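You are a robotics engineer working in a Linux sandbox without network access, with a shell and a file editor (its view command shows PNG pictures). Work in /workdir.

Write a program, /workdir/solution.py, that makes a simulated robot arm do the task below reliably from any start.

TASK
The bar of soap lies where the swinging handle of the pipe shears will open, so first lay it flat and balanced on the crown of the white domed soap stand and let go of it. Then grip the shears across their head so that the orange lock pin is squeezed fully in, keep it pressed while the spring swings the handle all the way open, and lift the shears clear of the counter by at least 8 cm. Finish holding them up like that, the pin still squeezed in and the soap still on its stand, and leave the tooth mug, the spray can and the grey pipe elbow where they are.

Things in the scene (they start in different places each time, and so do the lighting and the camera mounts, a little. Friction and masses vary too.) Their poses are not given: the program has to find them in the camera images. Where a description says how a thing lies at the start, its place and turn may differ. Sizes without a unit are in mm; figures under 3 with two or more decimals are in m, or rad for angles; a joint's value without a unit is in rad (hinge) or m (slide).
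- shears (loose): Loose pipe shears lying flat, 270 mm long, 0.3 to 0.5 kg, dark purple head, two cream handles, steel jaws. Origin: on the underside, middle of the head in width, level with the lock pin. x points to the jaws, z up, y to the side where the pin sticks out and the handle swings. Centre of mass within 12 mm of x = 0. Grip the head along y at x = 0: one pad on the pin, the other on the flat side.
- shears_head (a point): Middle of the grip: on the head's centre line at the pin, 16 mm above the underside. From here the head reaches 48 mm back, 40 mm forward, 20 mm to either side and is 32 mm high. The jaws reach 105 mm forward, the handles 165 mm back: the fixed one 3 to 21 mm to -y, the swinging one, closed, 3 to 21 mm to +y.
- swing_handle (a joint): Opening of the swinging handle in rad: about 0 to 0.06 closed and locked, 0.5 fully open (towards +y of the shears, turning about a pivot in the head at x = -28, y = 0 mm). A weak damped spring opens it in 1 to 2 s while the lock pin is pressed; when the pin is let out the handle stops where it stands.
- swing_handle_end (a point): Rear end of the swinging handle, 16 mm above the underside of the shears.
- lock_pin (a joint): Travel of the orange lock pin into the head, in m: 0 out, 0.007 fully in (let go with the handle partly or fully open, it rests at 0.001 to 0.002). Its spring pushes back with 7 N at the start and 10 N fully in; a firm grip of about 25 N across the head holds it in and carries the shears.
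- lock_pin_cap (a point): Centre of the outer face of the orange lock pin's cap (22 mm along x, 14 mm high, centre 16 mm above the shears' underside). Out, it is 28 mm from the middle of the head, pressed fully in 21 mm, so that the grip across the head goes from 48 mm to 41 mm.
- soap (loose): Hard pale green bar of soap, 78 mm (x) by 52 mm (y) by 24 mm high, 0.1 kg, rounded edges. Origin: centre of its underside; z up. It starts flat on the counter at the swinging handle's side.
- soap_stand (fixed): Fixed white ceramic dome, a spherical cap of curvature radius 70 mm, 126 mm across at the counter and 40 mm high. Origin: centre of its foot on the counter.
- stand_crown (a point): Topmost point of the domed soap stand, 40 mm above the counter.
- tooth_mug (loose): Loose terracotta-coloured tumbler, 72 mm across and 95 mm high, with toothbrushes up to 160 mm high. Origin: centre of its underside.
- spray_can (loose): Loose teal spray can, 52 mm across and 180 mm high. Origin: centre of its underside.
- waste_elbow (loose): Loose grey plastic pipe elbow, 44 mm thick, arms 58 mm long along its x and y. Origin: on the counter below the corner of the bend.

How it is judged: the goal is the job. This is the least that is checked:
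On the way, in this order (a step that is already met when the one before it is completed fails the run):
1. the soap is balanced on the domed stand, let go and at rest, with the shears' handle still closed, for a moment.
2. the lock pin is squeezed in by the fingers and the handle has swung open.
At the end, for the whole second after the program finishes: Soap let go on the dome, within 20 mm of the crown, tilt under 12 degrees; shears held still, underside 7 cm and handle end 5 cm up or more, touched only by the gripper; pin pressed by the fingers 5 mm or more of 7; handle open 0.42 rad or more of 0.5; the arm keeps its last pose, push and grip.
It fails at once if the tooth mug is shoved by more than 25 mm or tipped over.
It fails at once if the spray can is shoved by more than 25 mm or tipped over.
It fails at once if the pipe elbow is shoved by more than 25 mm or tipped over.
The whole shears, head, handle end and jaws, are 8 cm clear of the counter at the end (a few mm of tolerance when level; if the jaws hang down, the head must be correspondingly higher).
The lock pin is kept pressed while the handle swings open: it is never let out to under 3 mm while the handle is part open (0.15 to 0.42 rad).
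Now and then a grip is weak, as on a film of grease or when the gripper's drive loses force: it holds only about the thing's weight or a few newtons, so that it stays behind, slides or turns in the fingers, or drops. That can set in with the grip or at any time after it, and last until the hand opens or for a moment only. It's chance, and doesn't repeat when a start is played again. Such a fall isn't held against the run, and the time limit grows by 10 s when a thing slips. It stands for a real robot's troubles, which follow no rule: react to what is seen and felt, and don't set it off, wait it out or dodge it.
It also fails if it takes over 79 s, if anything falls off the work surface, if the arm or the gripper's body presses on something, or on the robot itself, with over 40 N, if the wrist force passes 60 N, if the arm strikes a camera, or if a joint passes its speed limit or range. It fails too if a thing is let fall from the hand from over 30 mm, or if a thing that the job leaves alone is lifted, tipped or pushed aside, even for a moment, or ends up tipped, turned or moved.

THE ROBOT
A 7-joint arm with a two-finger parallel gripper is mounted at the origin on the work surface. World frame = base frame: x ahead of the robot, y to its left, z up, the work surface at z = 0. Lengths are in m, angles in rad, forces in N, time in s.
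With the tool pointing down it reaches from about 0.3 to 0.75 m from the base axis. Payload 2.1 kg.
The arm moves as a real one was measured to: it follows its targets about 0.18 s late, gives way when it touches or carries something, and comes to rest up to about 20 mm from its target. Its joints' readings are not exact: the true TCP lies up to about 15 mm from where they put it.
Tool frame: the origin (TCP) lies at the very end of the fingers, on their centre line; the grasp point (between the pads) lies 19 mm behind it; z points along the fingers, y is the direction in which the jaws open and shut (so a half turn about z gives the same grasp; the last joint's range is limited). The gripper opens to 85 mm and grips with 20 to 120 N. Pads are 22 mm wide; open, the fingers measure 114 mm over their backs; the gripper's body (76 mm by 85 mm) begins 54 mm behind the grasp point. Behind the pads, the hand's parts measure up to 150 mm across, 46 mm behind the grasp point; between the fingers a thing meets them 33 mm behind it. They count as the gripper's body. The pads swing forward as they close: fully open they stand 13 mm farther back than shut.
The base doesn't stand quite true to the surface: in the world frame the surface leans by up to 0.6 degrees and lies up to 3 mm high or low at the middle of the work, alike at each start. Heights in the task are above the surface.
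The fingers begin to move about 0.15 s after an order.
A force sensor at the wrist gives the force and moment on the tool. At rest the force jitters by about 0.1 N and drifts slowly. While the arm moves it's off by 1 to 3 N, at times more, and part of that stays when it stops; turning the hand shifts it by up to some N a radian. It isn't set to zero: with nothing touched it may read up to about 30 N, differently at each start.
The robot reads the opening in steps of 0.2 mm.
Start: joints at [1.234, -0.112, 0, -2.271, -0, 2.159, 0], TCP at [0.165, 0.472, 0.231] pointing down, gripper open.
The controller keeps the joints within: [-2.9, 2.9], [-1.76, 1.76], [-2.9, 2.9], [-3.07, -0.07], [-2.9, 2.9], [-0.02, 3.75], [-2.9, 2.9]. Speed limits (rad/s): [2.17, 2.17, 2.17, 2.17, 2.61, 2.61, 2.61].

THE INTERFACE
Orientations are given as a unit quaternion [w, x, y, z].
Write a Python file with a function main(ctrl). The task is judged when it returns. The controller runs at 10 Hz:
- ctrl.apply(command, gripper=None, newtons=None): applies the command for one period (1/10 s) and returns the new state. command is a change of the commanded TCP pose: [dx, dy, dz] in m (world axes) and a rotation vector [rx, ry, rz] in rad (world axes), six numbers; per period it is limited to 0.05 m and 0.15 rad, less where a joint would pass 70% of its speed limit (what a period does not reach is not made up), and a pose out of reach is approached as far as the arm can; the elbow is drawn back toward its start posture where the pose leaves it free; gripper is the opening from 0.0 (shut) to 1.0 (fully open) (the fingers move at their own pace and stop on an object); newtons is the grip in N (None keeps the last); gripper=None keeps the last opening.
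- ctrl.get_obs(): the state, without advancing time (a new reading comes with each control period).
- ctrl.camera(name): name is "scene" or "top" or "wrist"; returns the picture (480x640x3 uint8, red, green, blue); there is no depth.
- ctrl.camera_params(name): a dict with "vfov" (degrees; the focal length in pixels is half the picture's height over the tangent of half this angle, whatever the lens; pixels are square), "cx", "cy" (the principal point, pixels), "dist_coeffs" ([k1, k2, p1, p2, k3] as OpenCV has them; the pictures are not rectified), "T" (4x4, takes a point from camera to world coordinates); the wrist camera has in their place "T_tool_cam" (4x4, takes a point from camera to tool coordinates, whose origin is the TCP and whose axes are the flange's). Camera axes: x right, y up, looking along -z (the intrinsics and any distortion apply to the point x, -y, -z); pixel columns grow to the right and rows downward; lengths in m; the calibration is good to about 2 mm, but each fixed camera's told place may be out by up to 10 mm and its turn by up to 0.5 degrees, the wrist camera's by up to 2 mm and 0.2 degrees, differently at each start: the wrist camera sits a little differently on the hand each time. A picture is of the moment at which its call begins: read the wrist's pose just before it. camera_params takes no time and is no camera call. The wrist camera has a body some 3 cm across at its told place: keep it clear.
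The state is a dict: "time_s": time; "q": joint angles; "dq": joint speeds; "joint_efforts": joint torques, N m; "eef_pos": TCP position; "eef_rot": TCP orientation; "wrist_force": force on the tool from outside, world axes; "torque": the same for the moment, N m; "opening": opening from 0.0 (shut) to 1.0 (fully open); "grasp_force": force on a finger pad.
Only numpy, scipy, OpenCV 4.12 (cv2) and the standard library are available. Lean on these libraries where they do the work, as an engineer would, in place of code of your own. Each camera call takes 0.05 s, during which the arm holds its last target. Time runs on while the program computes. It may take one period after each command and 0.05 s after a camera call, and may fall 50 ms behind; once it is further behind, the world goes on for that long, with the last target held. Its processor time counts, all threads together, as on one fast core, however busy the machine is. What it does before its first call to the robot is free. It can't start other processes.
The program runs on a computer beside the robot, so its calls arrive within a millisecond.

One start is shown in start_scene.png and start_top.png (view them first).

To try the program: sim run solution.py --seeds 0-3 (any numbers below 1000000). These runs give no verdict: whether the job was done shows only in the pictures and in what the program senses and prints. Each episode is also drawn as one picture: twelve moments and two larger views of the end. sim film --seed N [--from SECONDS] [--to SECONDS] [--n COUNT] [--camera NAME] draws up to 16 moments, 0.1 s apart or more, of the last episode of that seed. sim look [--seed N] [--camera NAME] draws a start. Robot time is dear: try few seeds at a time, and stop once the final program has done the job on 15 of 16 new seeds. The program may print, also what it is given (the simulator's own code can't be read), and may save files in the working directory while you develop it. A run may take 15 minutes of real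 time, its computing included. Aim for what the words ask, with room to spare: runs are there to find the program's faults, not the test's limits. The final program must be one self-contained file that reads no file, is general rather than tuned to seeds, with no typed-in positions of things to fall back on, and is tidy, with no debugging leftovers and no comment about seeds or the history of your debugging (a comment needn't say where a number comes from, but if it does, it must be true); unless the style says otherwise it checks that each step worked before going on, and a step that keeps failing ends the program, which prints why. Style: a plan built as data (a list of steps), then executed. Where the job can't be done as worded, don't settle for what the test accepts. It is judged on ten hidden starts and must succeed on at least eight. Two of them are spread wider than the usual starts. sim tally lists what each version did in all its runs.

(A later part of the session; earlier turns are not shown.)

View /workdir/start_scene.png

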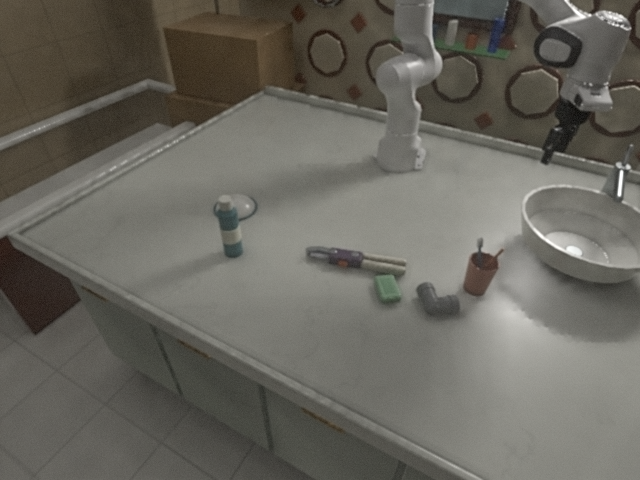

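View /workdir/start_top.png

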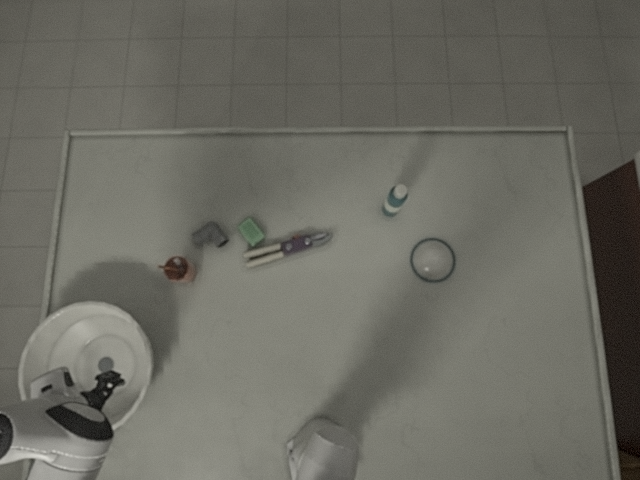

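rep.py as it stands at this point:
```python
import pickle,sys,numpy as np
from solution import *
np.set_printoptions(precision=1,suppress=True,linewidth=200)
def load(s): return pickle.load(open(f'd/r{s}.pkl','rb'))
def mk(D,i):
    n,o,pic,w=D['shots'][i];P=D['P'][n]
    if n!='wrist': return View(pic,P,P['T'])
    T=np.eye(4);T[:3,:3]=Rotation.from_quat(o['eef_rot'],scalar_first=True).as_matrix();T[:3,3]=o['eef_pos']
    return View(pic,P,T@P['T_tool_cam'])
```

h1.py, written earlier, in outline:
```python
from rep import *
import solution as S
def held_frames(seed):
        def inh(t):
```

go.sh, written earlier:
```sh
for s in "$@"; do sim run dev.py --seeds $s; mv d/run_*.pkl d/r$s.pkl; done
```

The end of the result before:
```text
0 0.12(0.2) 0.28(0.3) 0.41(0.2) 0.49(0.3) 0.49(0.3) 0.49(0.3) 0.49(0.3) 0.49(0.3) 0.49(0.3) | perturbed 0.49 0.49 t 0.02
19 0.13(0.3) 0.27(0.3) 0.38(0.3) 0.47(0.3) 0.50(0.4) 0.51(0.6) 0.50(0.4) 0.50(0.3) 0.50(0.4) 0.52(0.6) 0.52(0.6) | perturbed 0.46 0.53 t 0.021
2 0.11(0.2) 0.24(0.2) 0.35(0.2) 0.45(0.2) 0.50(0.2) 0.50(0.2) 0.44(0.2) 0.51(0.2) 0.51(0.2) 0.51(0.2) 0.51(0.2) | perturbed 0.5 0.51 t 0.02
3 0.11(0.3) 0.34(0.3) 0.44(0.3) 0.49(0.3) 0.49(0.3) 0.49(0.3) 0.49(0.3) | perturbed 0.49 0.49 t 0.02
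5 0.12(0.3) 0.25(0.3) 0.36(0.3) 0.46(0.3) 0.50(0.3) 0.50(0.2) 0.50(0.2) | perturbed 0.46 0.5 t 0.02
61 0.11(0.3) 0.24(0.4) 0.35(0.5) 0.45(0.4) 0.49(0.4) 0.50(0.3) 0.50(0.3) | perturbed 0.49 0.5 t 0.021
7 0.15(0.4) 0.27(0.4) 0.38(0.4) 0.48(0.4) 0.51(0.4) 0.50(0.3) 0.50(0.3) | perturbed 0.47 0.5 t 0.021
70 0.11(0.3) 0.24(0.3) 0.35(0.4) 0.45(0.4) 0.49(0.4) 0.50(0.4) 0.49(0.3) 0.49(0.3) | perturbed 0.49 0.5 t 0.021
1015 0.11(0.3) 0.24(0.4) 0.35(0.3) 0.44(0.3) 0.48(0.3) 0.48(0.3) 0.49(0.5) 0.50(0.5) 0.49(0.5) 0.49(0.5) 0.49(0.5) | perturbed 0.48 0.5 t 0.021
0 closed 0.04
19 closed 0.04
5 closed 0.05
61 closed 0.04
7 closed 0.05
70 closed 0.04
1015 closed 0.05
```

```bash
cd /workdir && cat t2.py | head -40; ls looks | head -5
```

```text
from t1 import *
import part1
p=pickle.load(open('d/s61.pkl','rb'))['top'][0];ims=[]
for s in range(172):
    pic=cv2.imread(f'looks/top_{s}.png')[...,::-1];print(s,end=' ')
    try: ims.append(cv2.resize(survey(pic,p)[240:660,260:1060],(480,252),interpolation=cv2.INTER_AREA))
    except StepFailed as e: print('FAIL',e);ims.append(np.zeros((252,480,3),np.uint8))
ims=[cv2.resize(i,(280,147),interpolation=cv2.INTER_AREA) for i in ims[72:]]+[np.zeros((147,280,3),np.uint8)]*5;cv2.imwrite("m0.png",np.vstack([np.hstack(ims[i:i+7]) for i in range(0,105,7)]))
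top_0.png
top_1.png
top_10.png
top_100.png
top_101.png
```

```bash
cd /workdir && cat > h5.py <<'E'
from rep import *
import io,contextlib,types
p=pickle.load(open('d/s61.pkl','rb'))['top'][0]
for s in range(172):
    pic=np.ascontiguousarray(cv2.imread(f'looks/top_{s}.png')[...,::-1])
    if pic.shape[:2]!=(480,640): pic=cv2.resize(pic,(640,480),interpolation=cv2.INTER_AREA)
    j=Job.__new__(Job);j.arm=types.SimpleNamespace(view=lambda n:View(pic,p,np.asarray(p['T'])));j.counter=0
    try:
        j.survey()
        f=io.StringIO()
        with contextlib.redirect_stdout(f): g=choose_grasp(j.shears,SHEARS_HOLD,j.obstacles(HEAD.name))
        if g.pitch: print(s,f.getvalue().strip())
    except StepFailed as e: print(s,'FAIL',e)
E
python3 h5.py
```

```text
6 pitch -20 and roll 0 degrees, 22 mm clear of the spray can
7 pitch 30 and roll 0 degrees, 14 mm clear of the spray can
19 pitch -30 and roll 0 degrees, 11 mm clear of the spray can
82 pitch -30 and roll 0 degrees, 18 mm clear of the spray can
90 pitch -20 and roll 0 degrees, 20 mm clear of the spray can
92 pitch -10 and roll 0 degrees, 25 mm clear of the spray can
98 pitch -30 and roll 0 degrees, 20 mm clear of the spray can
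114 pitch 30 and roll 0 degrees, 9 mm clear of the spray can
124 pitch 30 and roll 0 degrees, 10 mm clear of the spray can
138 pitch -10 and roll 0 degrees, 25 mm clear of the spray can
145 pitch 30 and roll 0 degrees, 17 mm clear of the spray can
```

```bash
cd /workdir && sh go.sh 1015 90 92 | grep -v "soap\|survey\|refine"; python3 - <<'E'
from h1 import *
ims=[]
for s in (1015,90,92):
    D=load(s);F=held_frames(s);print(s,[round(float(see_handle(v,p)),2) for i,w,o,v,pic,p in F])
    row=[]
    for k in (0,-1):
        i,w,o,v,pic,p=F[k];im=np.clip(pic[:,:,::-1]*1.3,0,255).astype(np.uint8).copy()
        for q in v.pixels(to_world(p,HEAD.hull)): cv2.circle(im,tuple(int(x) for x in q),1,(0,255,0),-1)
        row.append(im)
    ims.append(np.vstack(row)[:,80:560])
cv2.imwrite('m.png',np.hstack(ims))
E
```

View /workdir/m.png

```text
seed 1015: ran (35.51 s, 0.06 s of it while the program computed)
  peaks (forces smoothed over 0.04 s; joint_speed as a share of its limit): {'wrist_N': 10.69, 'joint_speed': 0.32}
  printed:
      pitch 0 and roll 0 degrees, 31 mm clear of the shears
     17.9 s  check its balance
      0.2 mm from the crown, tilted 1 degrees
     19.0 s  look at the shears
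     22.8 s  squeeze the pin
      pitch -30 and roll 0 degrees, 20 mm clear of the spray can
     29.0 s  let the handle swing
      handle open 0.49 rad
     30.4 s  lift the shears
     32.9 s  check the hold
      116 mm up, handle open 0.51 rad, fingers 38.7 mm apart
     34.1 s  done
seed 1015 drawn, picture: /workdir/pics/film_40_1015.png
1 run
seed 90: ran (54.67 s, 0.07 s of it while the program computed)
  peaks (forces smoothed over 0.04 s; joint_speed as a share of its limit): {'wrist_N': 10.7, 'joint_speed': 0.36}
  printed:
      pitch 0 and roll 0 degrees, 23 mm clear of the shears
     19.5 s  check its balance
      1.1 mm from the crown, tilted 1 degrees
     20.6 s  look at the shears
     24.5 s  squeeze the pin
      pitch -20 and roll 0 degrees, 18 mm clear of the spray can
     30.7 s  let the handle swing
      handle open 0.49 rad
     32.1 s  lift the shears
     34.3 s  check the hold
      failed: the shears have slid or turned in the hand
     34.8 s  find the shears again
      handle open 0.49 rad
     41.3 s  look at the shears
     42.7 s  squeeze the pin
      pitch -20 and roll 0 degrees, 17 mm clear of the spray can
     49.2 s  let the handle swing
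      handle open 0.49 rad
     49.9 s  lift the shears
     52.0 s  check the hold
      121 mm up, handle open 0.51 rad, fingers 38.7 mm apart
     53.2 s  done
seed 90 drawn, picture: /workdir/pics/film_41_90.png
1 run
seed 92: ran (34.36 s, 0.06 s of it while the program computed)
  peaks (forces smoothed over 0.04 s; joint_speed as a share of its limit): {'wrist_N': 9.89, 'joint_speed': 0.33}
  printed:
      pitch 0 and roll 0 degrees, 29 mm clear of the shears
     17.7 s  check its balance
      1.5 mm from the crown, tilted 1 degrees
     18.8 s  look at the shears
     21.9 s  squeeze the pin
      pitch -10 and roll 0 degrees, 23 mm clear of the spray can
     27.8 s  let the handle swing
      handle open 0.49 rad
     29.6 s  lift the shears
     31.7 s  check the hold
      120 mm up, handle open 0.49 rad, fingers 38.9 mm apart
     32.9 s  done
seed 92 drawn, picture: /workdir/pics/film_42_92.png
1 run
1015 [0.12, 0.25, 0.36, 0.45, 0.49, 0.51, 0.51]
90 [0.14, 0.26, 0.37, 0.46, 0.49, 0.52, 0.49, 0.49, 0.49, 0.49, 0.49, 0.52, 0.51]
92 [0.11, 0.24, 0.35, 0.44, 0.49, 0.49, 0.49, 0.49]
```

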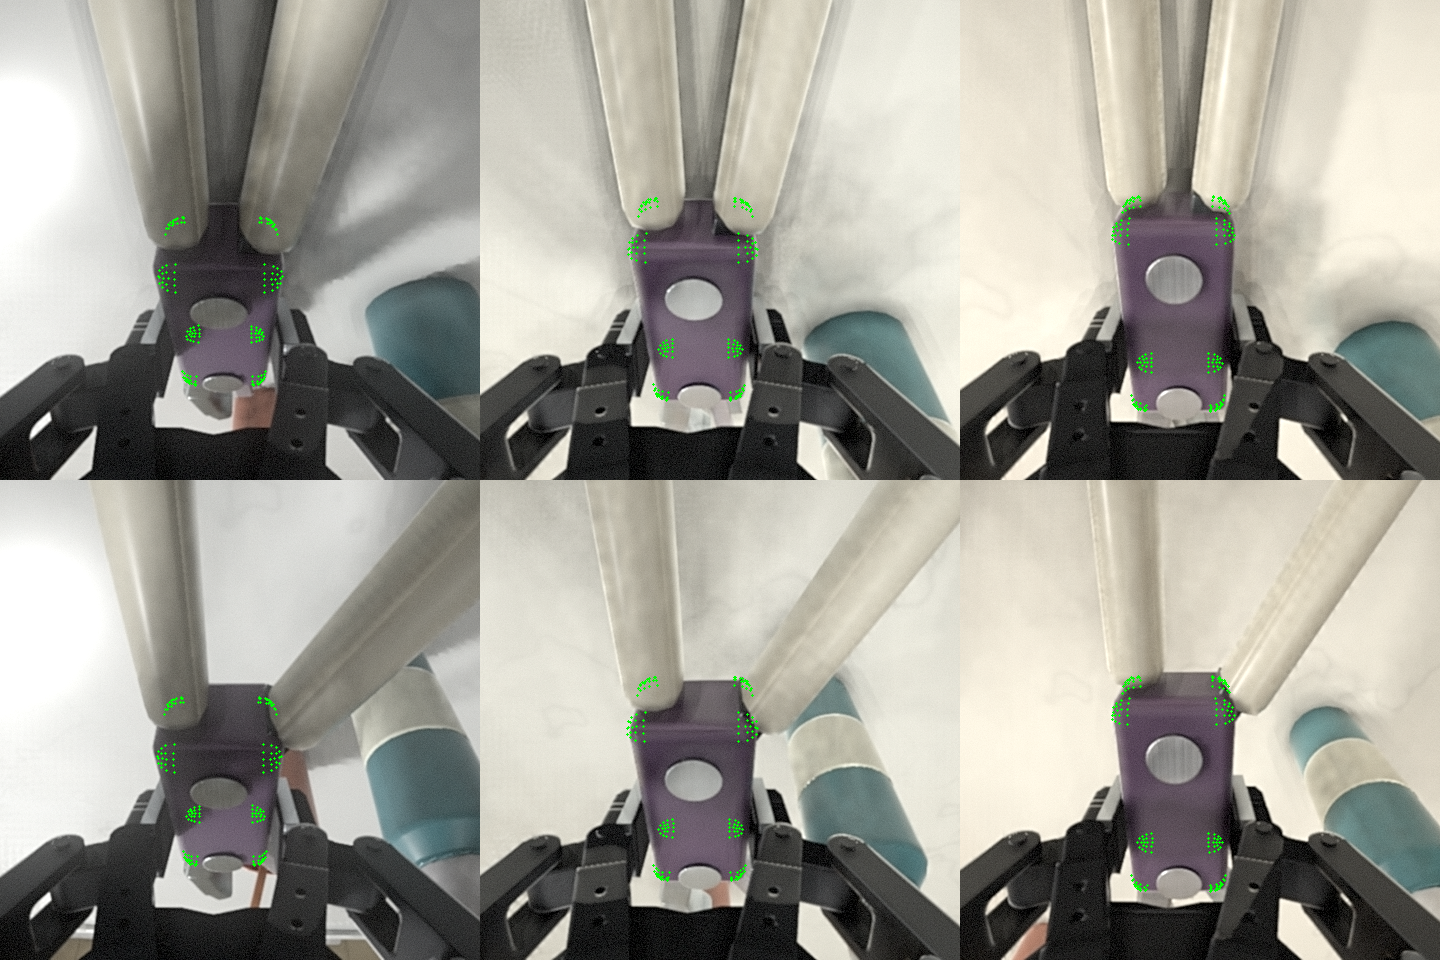

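```bash
cd /workdir && python3 - <<'E'
from h1 import *
F=held_frames(90)
print([(w,round(o['time_s'],1),round(o['opening']*85,1),round(o['grasp_force'])) for i,w,o,v,pic,p in F])
first=F[0]
for k in (4,5):
    i,w,o,v,pic,p=F[k]
    px=v.pixels(to_world(p,[PIVOT_RIVET]))[0];print(head_shift(first[3],v,px))
cv2.imwrite('m.png',np.hstack([F[k][4][:,140:460,::-1] for k in (0,4,5,8,-1)]))
E
```

View /workdir/m.png

```text
[('squeeze_pin', 30.7, 38.7, 76), ('await_handle', 31.1, 38.7, 75), ('await_handle', 31.4, 38.7, 75), ('await_handle', 31.8, 38.7, 75), ('await_handle', 32.1, 38.7, 75), ('check_hold', 34.8, 38.5, 79), ('await_handle', 38.8, 38.5, 80), ('await_handle', 39.2, 38.5, 81), ('squeeze_pin', 49.2, 38.7, 75), ('await_handle', 49.5, 38.7, 75), ('await_handle', 49.9, 38.7, 75), ('check_hold', 52.5, 38.7, 74), ('check_hold', 53.1, 38.7, 74)]
0.0
12.041594578792296
```

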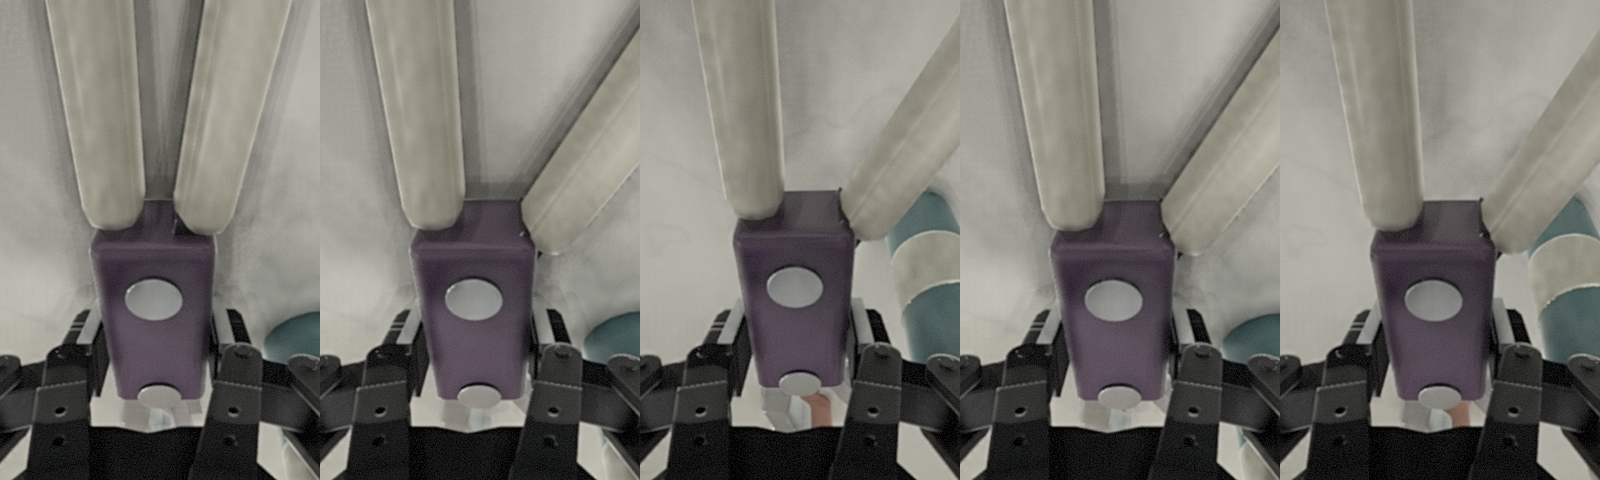

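```bash
cd /workdir && awk 'length>100' solution.py; md5sum solution.py; cat > ends.py <<'E'
import sys,glob,cv2,numpy as np,os
rows=[]
for s in sys.argv[1:]:
    im=cv2.imread(max(glob.glob(f'pics/film_*_{s}.png'),key=os.path.getmtime))
    up=lambda t:cv2.resize(t[50:190,50:260],(450,300),interpolation=cv2.INTER_CUBIC)
    r=np.hstack([up(im[:225,:300]),up(im[450:675,900:]),cv2.resize(im[675:],(800,300),interpolation=cv2.INTER_AREA)])
    cv2.putText(r,s,(5,290),0,.8,(0,255,255),2);rows.append(r)
cv2.imwrite('m.png',np.vstack(rows))
E
sim run solution.py --seeds 2000-2003 | grep -v " s  [a-ce-z]\|printed" ; python3 ends.py 2000 2001 2002 2003
```

View /workdir/m.png

```text
cadcbc5b03d65ef24fbab1bd6ebedbbb  solution.py
seed 2000: ran (35.38 s, 0.08 s of it while the program computed)
  peaks (forces smoothed over 0.04 s; joint_speed as a share of its limit): {'wrist_N': 11.19, 'joint_speed': 0.29}
      pitch 0 and roll 0 degrees, 32 mm clear of the shears
      0.8 mm from the crown, tilted 5 degrees
      pitch 0 and roll 0 degrees, 85 mm clear of the spray can
      handle open 0.50 rad
      120 mm up, handle open 0.51 rad, fingers 38.7 mm apart
     34.1 s  done
seed 2001: ran (33.99 s, 0.09 s of it while the program computed)
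  peaks (forces smoothed over 0.04 s; joint_speed as a share of its limit): {'wrist_N': 10.88, 'joint_speed': 0.28}
      pitch 0 and roll 0 degrees, 29 mm clear of the shears
      1.1 mm from the crown, tilted 2 degrees
      pitch 0 and roll 0 degrees, 89 mm clear of the spray can
      handle open 0.50 rad
      120 mm up, handle open 0.49 rad, fingers 38.9 mm apart
     32.7 s  done
seed 2002: ran (36.08 s, 0.08 s of it while the program computed)
  peaks (forces smoothed over 0.04 s; joint_speed as a share of its limit): {'wrist_N': 10.6, 'joint_speed': 0.57}
      pitch 10 and roll 0 degrees, 10 mm clear of the pipe elbow
      0.5 mm from the crown, tilted 1 degrees
      pitch 0 and roll 0 degrees, 66 mm clear of the spray can
      handle open 0.49 rad
      120 mm up, handle open 0.49 rad, fingers 38.9 mm apart
     34.8 s  done
seed 2003: ran (36.0 s, 0.1 s of it while the program computed)
  peaks (forces smoothed over 0.04 s; joint_speed as a share of its limit): {'wrist_N': 11.72, 'joint_speed': 0.56}
      pitch 0 and roll 0 degrees, 27 mm clear of the shears
      1.9 mm from the crown, tilted 4 degrees
      pitch 0 and roll 0 degrees, 43 mm clear of the spray can
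      handle open 0.49 rad
      120 mm up, handle open 0.49 rad, fingers 38.9 mm apart
     34.7 s  done
seed 2000 drawn, picture: /workdir/pics/film_46_2000.png
seed 2001 drawn, picture: /workdir/pics/film_46_2001.png
seed 2002 drawn, picture: /workdir/pics/film_46_2002.png
seed 2003 drawn, picture: /workdir/pics/film_46_2003.png
4 run
```

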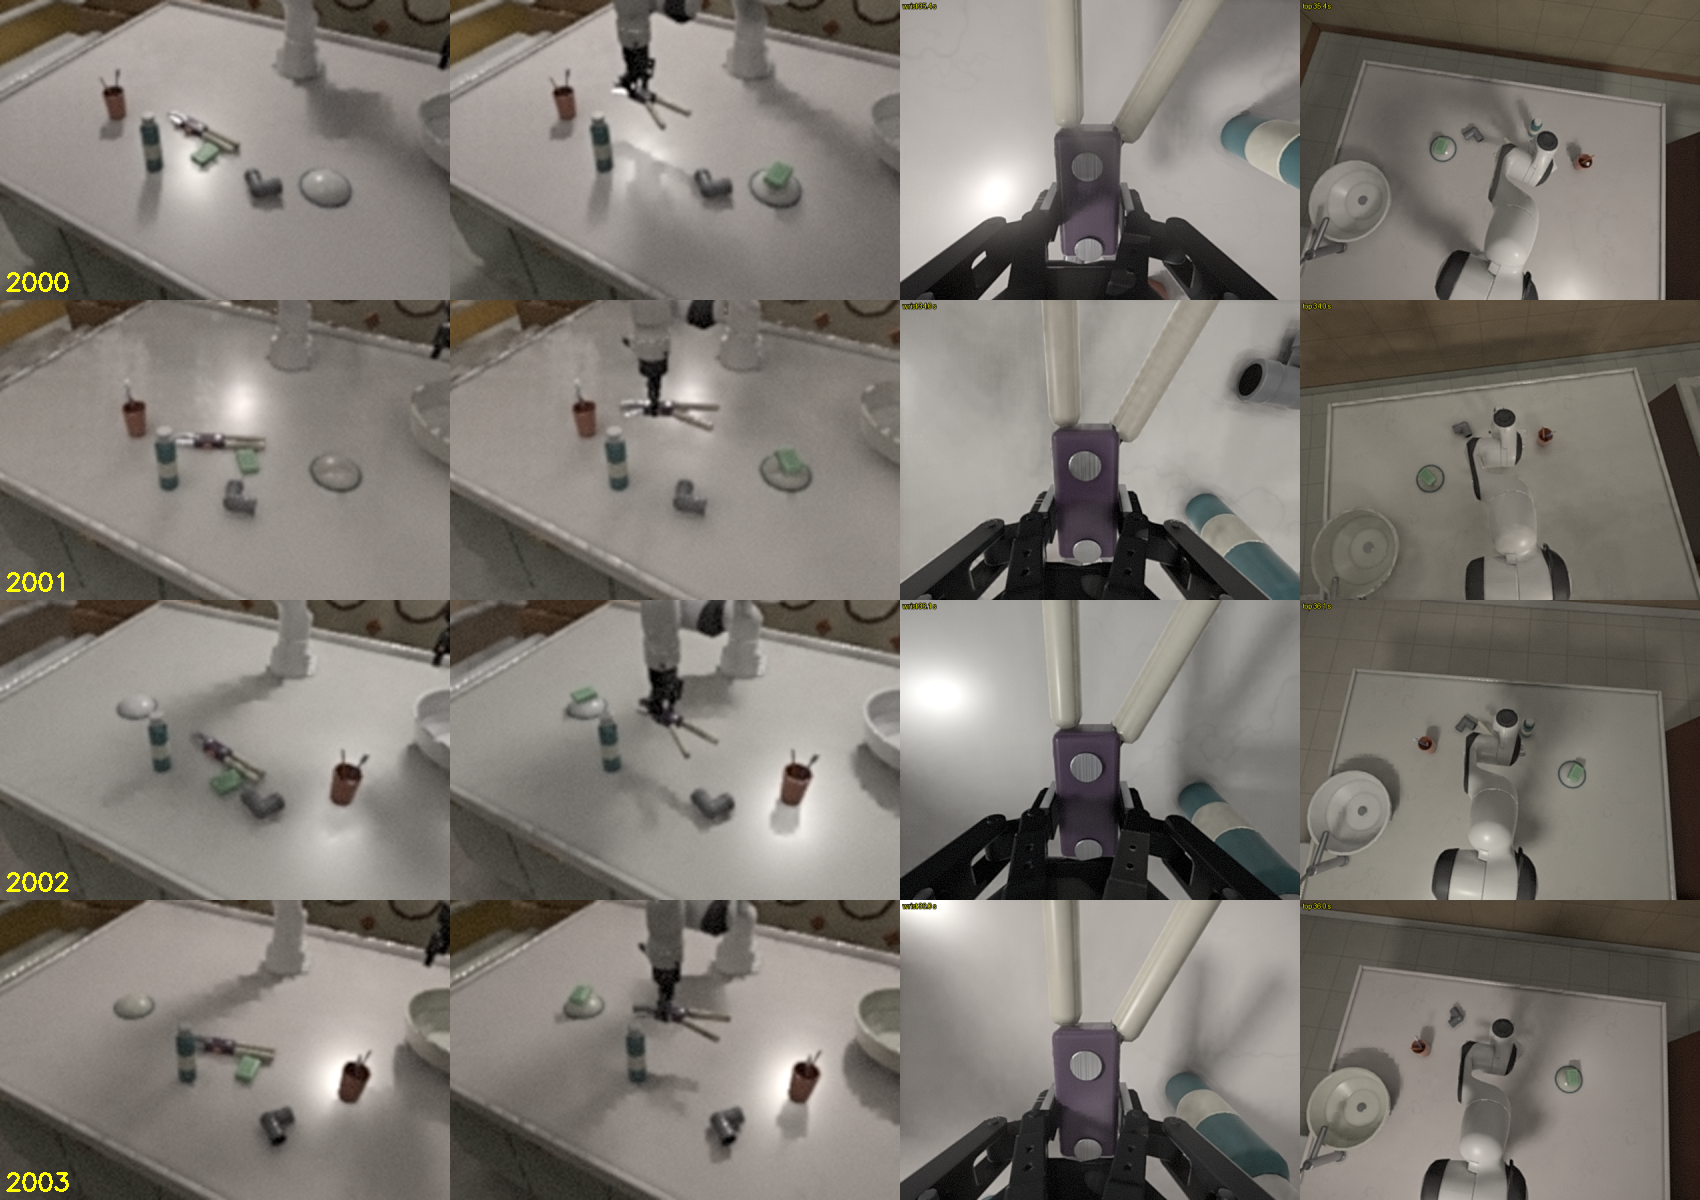

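```bash
cd /workdir && sim run solution.py --seeds 2004-2007 | grep -v " s  [a-ce-z]\|printed\|drawn" ; python3 ends.py 2004 2005 2006 2007
```

View /workdir/m.png

```text
seed 2004: ran (35.68 s, 0.08 s of it while the program computed)
  peaks (forces smoothed over 0.04 s; joint_speed as a share of its limit): {'wrist_N': 11.63, 'joint_speed': 0.48}
      pitch 0 and roll 0 degrees, 23 mm clear of the spray can
      1.5 mm from the crown, tilted 2 degrees
      pitch 0 and roll 0 degrees, 93 mm clear of the spray can
      handle open 0.49 rad
      119 mm up, handle open 0.49 rad, fingers 38.9 mm apart
     34.4 s  done
seed 2005: ran (36.09 s, 0.09 s of it while the program computed)
  peaks (forces smoothed over 0.04 s; joint_speed as a share of its limit): {'wrist_N': 9.7, 'joint_speed': 0.38}
      pitch 0 and roll 0 degrees, 28 mm clear of the spray can
      1.0 mm from the crown, tilted 2 degrees
      pitch -30 and roll 0 degrees, 11 mm clear of the spray can
      handle open 0.49 rad
      120 mm up, handle open 0.49 rad, fingers 38.7 mm apart
     34.8 s  done
seed 2006: ran (35.41 s, 0.11 s of it while the program computed)
  peaks (forces smoothed over 0.04 s; joint_speed as a share of its limit): {'wrist_N': 11.19, 'joint_speed': 0.5}
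      pitch -10 and roll 0 degrees, 37 mm clear of the shears
      1.5 mm from the crown, tilted 2 degrees
      pitch 0 and roll 0 degrees, 91 mm clear of the spray can
      handle open 0.49 rad
      118 mm up, handle open 0.49 rad, fingers 38.5 mm apart
     34.1 s  done
seed 2007: ran (34.78 s, 0.08 s of it while the program computed)
  peaks (forces smoothed over 0.04 s; joint_speed as a share of its limit): {'wrist_N': 10.43, 'joint_speed': 0.46}
      pitch -10 and roll 0 degrees, 22 mm clear of the shears
      1.7 mm from the crown, tilted 3 degrees
      pitch 0 and roll 0 degrees, 16 mm clear of the spray can
      handle open 0.49 rad
      120 mm up, handle open 0.50 rad, fingers 38.5 mm apart
     33.5 s  done
4 run
```

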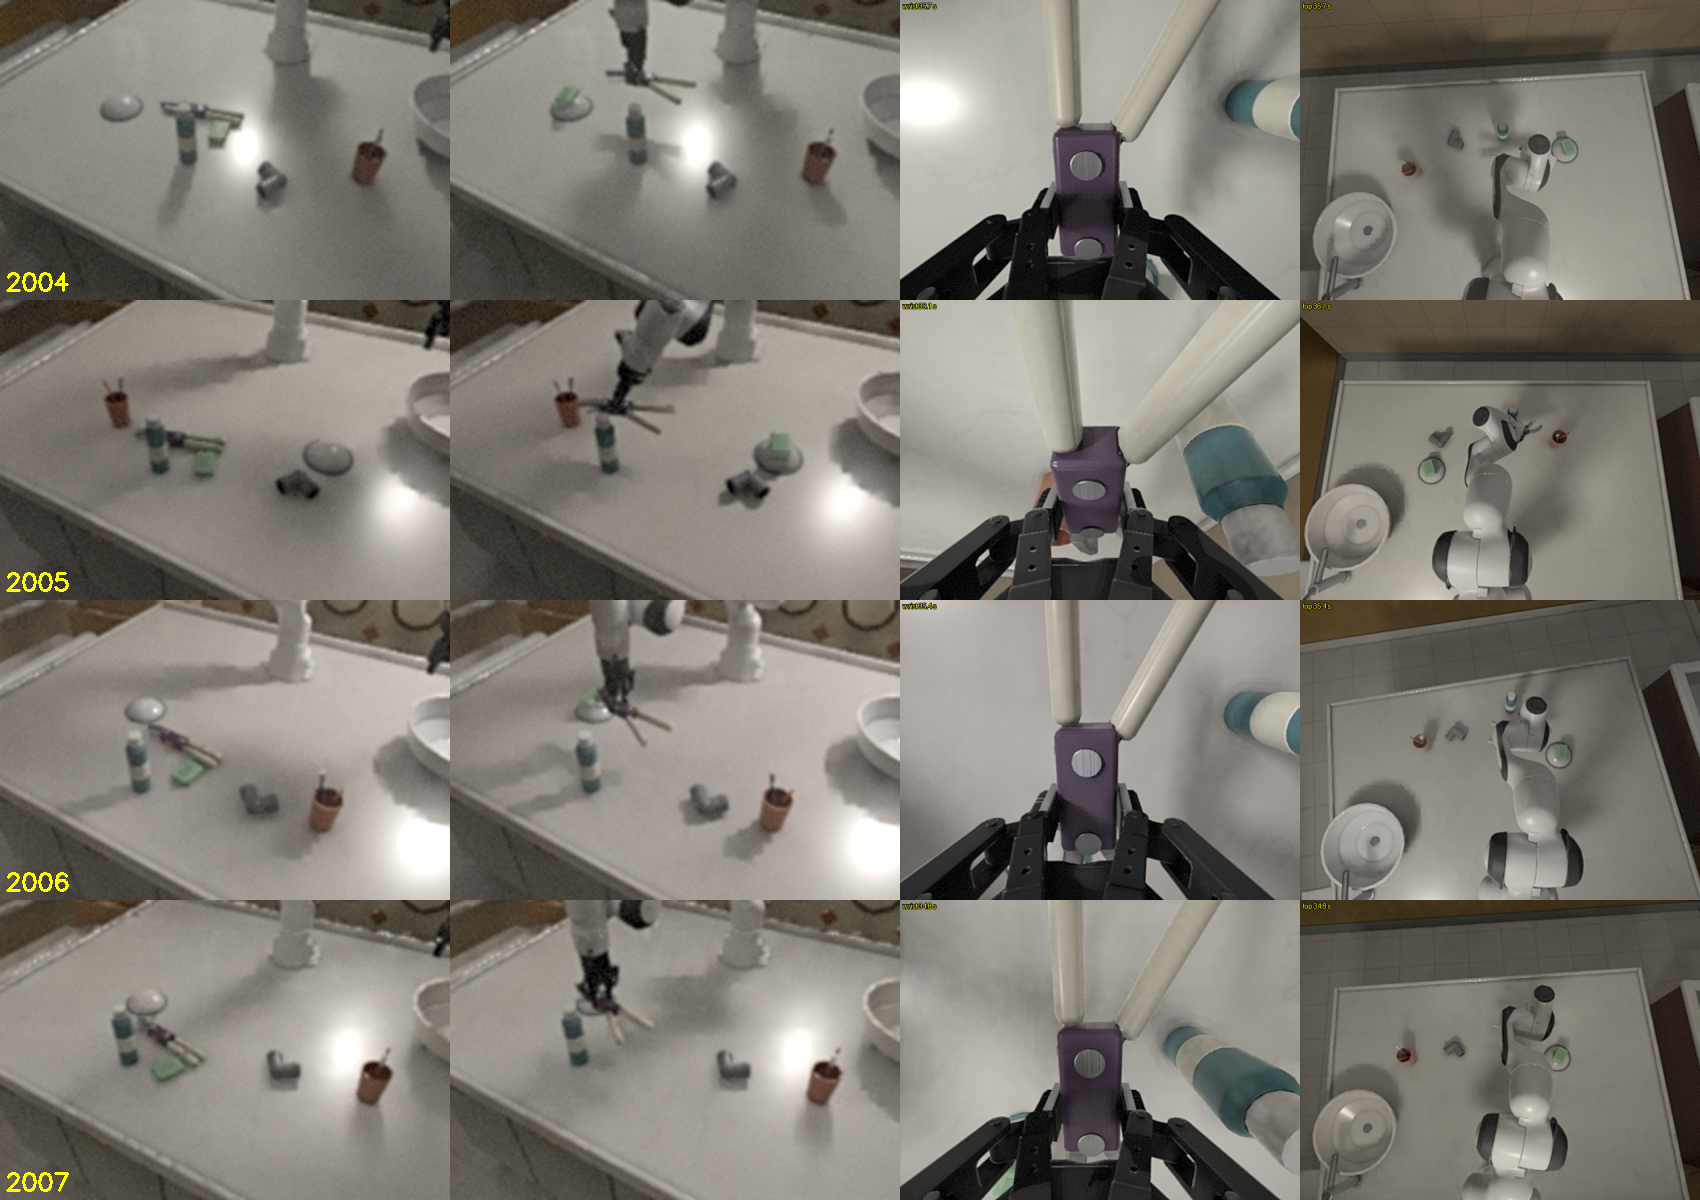

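```bash
cd /workdir && sim run solution.py --seeds 2008-2011 | grep -v " s  [a-ce-z]\|printed\|drawn" ; python3 ends.py 2008 2009 2010 2011
```

View /workdir/m.png

```text
seed 2008: ran (36.08 s, 0.07 s of it while the program computed)
  peaks (forces smoothed over 0.04 s; joint_speed as a share of its limit): {'wrist_N': 12.54, 'joint_speed': 0.33}
      pitch 0 and roll 0 degrees, 30 mm clear of the shears
      0.8 mm from the crown, tilted 2 degrees
      pitch 0 and roll 0 degrees, 141 mm clear of the toothbrushes
      handle open 0.50 rad
      120 mm up, handle open 0.50 rad, fingers 38.7 mm apart
     34.8 s  done
seed 2009: ran (34.57 s, 0.07 s of it while the program computed)
  peaks (forces smoothed over 0.04 s; joint_speed as a share of its limit): {'wrist_N': 13.05, 'joint_speed': 0.28}
      pitch 0 and roll 0 degrees, 30 mm clear of the shears
      2.6 mm from the crown, tilted 2 degrees
      pitch 0 and roll 0 degrees, 116 mm clear of the spray can
      handle open 0.49 rad
      119 mm up, handle open 0.49 rad, fingers 38.7 mm apart
     33.3 s  done
seed 2010: ran (36.2 s, 0.1 s of it while the program computed)
  peaks (forces smoothed over 0.04 s; joint_speed as a share of its limit): {'wrist_N': 11.54, 'joint_speed': 0.55}
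      pitch -10 and roll 0 degrees, 17 mm clear of the shears
      1.9 mm from the crown, tilted 3 degrees
      pitch 0 and roll 0 degrees, 48 mm clear of the spray can
      handle open 0.50 rad
      121 mm up, handle open 0.50 rad, fingers 38.9 mm apart
     34.9 s  done
seed 2011: ran (34.28 s, 0.07 s of it while the program computed)
  peaks (forces smoothed over 0.04 s; joint_speed as a share of its limit): {'wrist_N': 11.86, 'joint_speed': 0.49}
      pitch 0 and roll 0 degrees, 25 mm clear of the shears
      1.0 mm from the crown, tilted 3 degrees
      pitch 0 and roll 0 degrees, 142 mm clear of the soap stand
      handle open 0.50 rad
      121 mm up, handle open 0.50 rad, fingers 38.9 mm apart
     33.0 s  done
4 run
```

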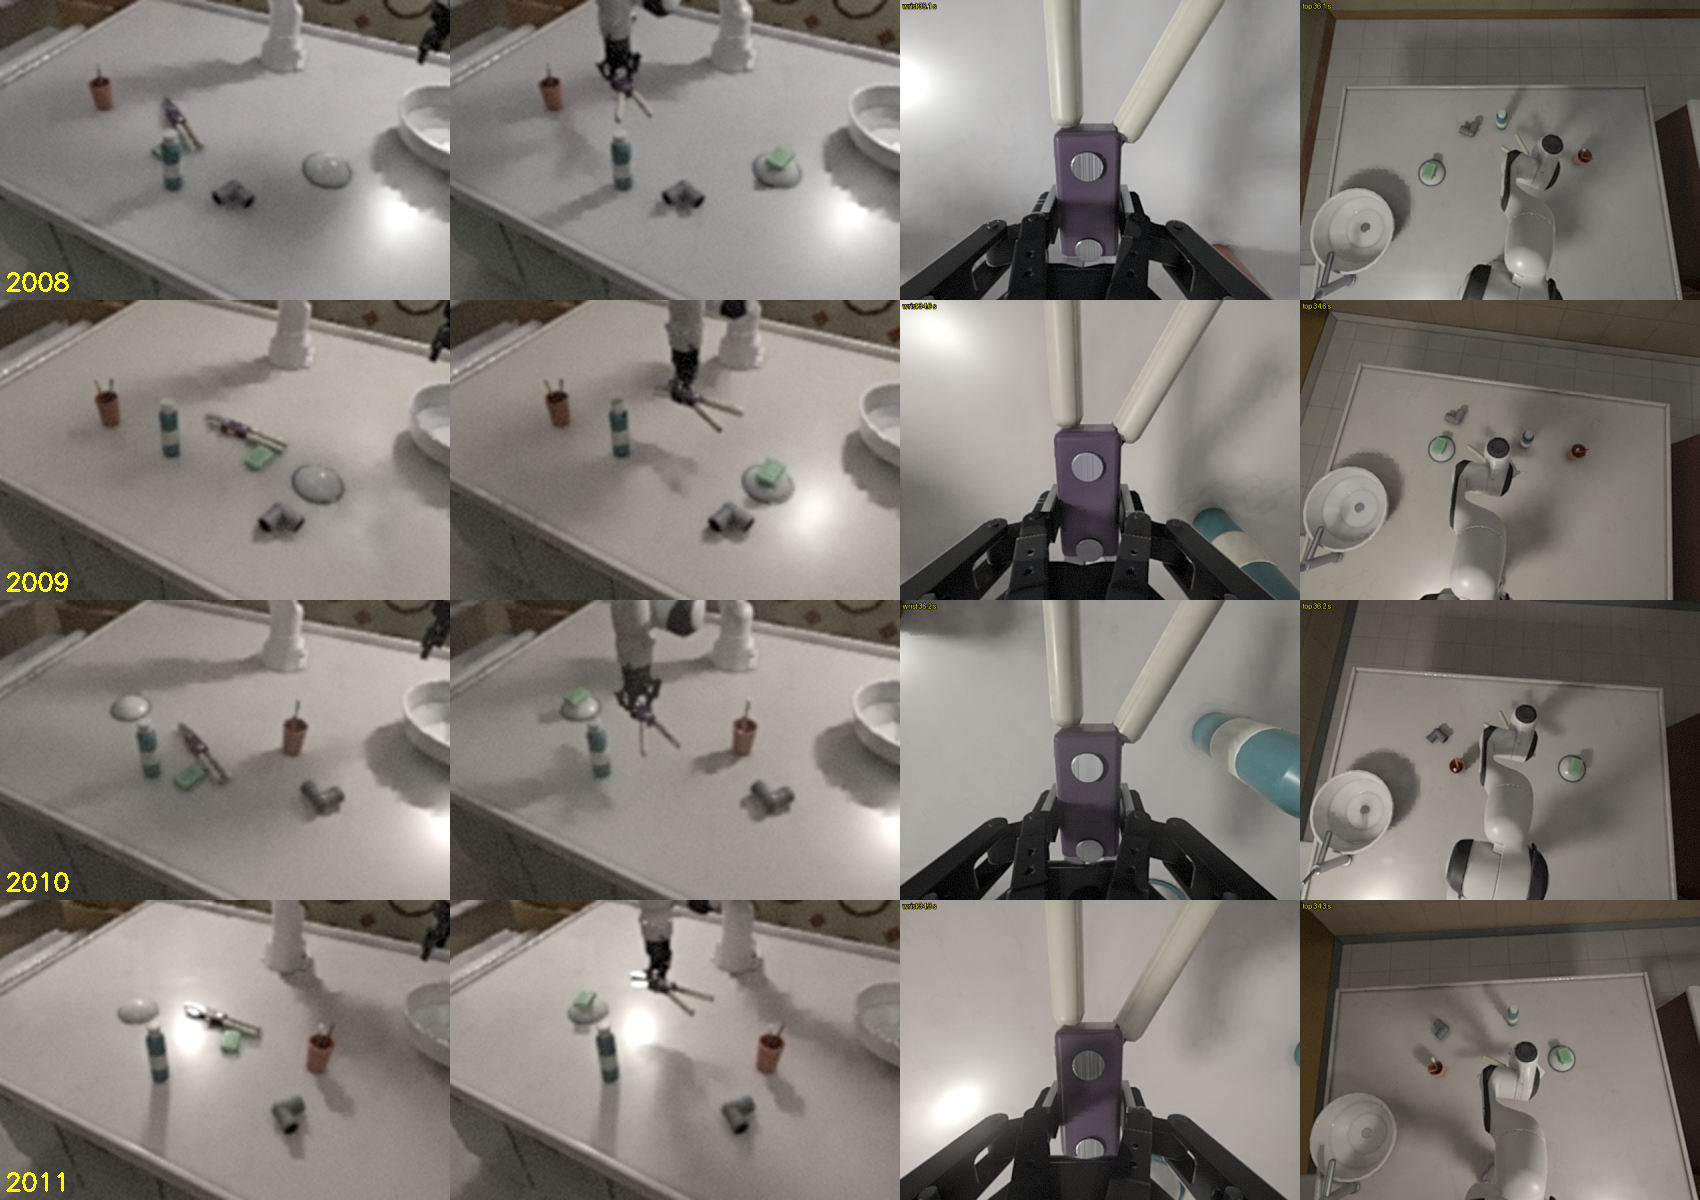

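```bash
cd /workdir && sim run solution.py --seeds 2012-2015 | grep -v " s  [a-ce-z]\|printed\|drawn" ; python3 ends.py 2012 2013 2014 2015; md5sum solution.py; sim tally
```

View /workdir/m.png

```text
seed 2012: ran (35.28 s, 0.08 s of it while the program computed)
  peaks (forces smoothed over 0.04 s; joint_speed as a share of its limit): {'wrist_N': 10.99, 'joint_speed': 0.5}
      pitch 0 and roll 0 degrees, 31 mm clear of the spray can
      1.6 mm from the crown, tilted 2 degrees
      pitch 0 and roll 0 degrees, 42 mm clear of the spray can
      handle open 0.49 rad
      120 mm up, handle open 0.49 rad, fingers 38.7 mm apart
     34.0 s  done
seed 2013: ran (35.21 s, 0.11 s of it while the program computed)
  peaks (forces smoothed over 0.04 s; joint_speed as a share of its limit): {'wrist_N': 10.87, 'joint_speed': 0.3}
      pitch -10 and roll 0 degrees, 15 mm clear of the shears
      1.6 mm from the crown, tilted 4 degrees
      pitch 0 and roll 0 degrees, 76 mm clear of the spray can
      handle open 0.49 rad
      118 mm up, handle open 0.49 rad, fingers 38.9 mm apart
     33.9 s  done
seed 2014: ran (35.18 s, 0.08 s of it while the program computed)
  peaks (forces smoothed over 0.04 s; joint_speed as a share of its limit): {'wrist_N': 11.54, 'joint_speed': 0.29}
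      pitch 0 and roll 0 degrees, 38 mm clear of the spray can
      0.7 mm from the crown, tilted 1 degrees
      pitch 0 and roll 0 degrees, 95 mm clear of the spray can
      handle open 0.50 rad
      119 mm up, handle open 0.50 rad, fingers 38.9 mm apart
     33.9 s  done
seed 2015: ran (33.84 s, 0.09 s of it while the program computed)
  peaks (forces smoothed over 0.04 s; joint_speed as a share of its limit): {'wrist_N': 11.47, 'joint_speed': 0.28}
      pitch 0 and roll 0 degrees, 26 mm clear of the shears
      1.4 mm from the crown, tilted 2 degrees
      pitch 0 and roll 0 degrees, 167 mm clear of the spray can
      handle open 0.49 rad
      119 mm up, handle open 0.49 rad, fingers 38.9 mm apart
     32.5 s  done
4 run
cadcbc5b03d65ef24fbab1bd6ebedbbb  solution.py
version 1, probe.py: 1 runs, on seeds 7; peak wrist force 0 N, highest fall 0 mm, largest shift of a thing to be left alone 0 mm
version 2, probe2.py: 1 runs, on seeds 0; peak wrist force 1 N, highest fall 0 mm, largest shift of a thing to be left alone 0 mm
version 3, probe2.py: 1 runs, on seeds 0; peak wrist force 1 N, highest fall 0 mm, largest shift of a thing to be left alone 0 mm
version 4, probe.py: 7 runs, on seeds 5,19,25,53,61,65,70; peak wrist force 0 N, highest fall 0 mm, largest shift of a thing to be left alone 0 mm
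version 5, dev.py: 7 runs, on seeds 0,5,7,19,61,70; peak wrist force 12 N, highest fall 0 mm, largest shift of a thing to be left alone 9 mm
version 6, cal.py: 2 runs, on seeds 1,38; peak wrist force 5 N, highest fall 0 mm, largest shift of a thing to be left alone 0 mm
version 7, dev.py: 7 runs, on seeds 2-3,90,92,1015; peak wrist force 12 N, highest fall 96 mm, largest shift of a thing to be left alone 0 mm
version 8, solution.py: 16 runs, on seeds 1000-1015; peak wrist force 13 N, highest fall 0 mm, largest shift of a thing to be left alone 0 mm
version 9, solution.py as it stands: 16 runs, on seeds 2000-2015; peak wrist force 13 N, highest fall 0 mm, largest shift of a thing to be left alone 0 mm
```

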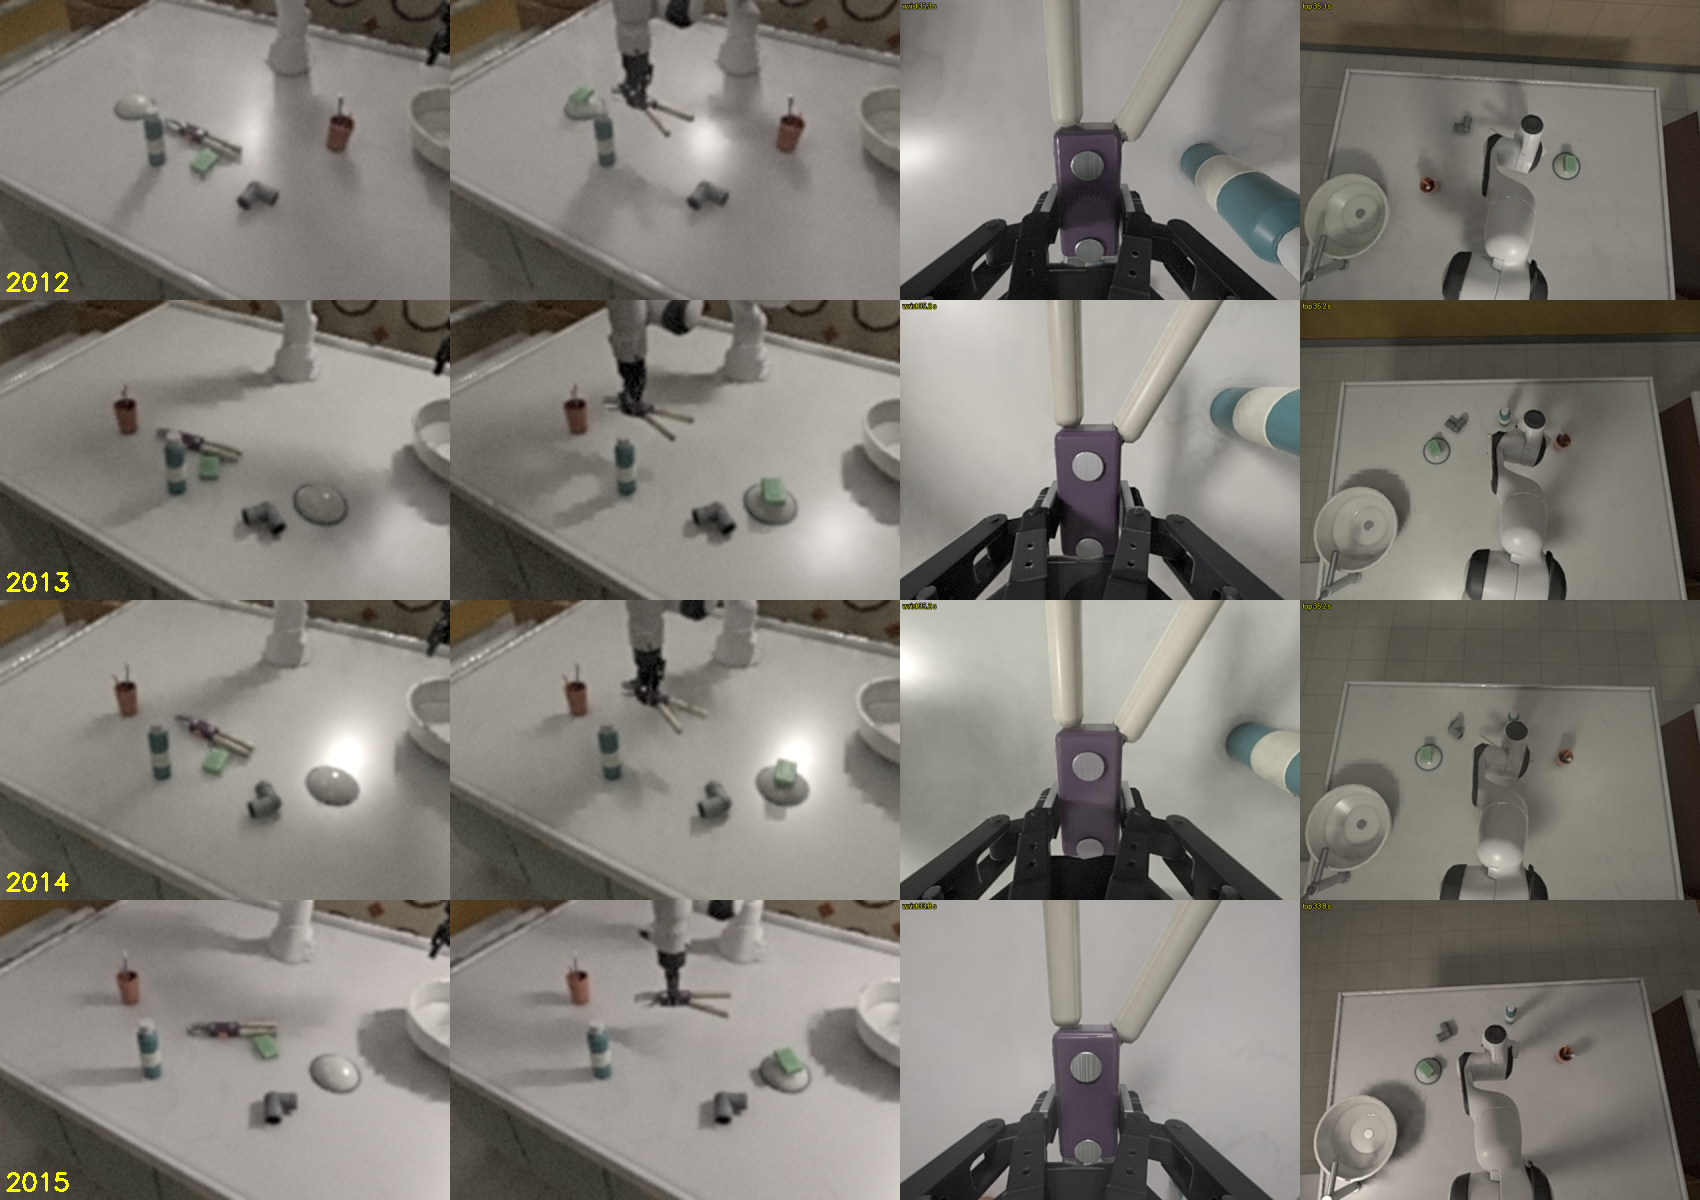

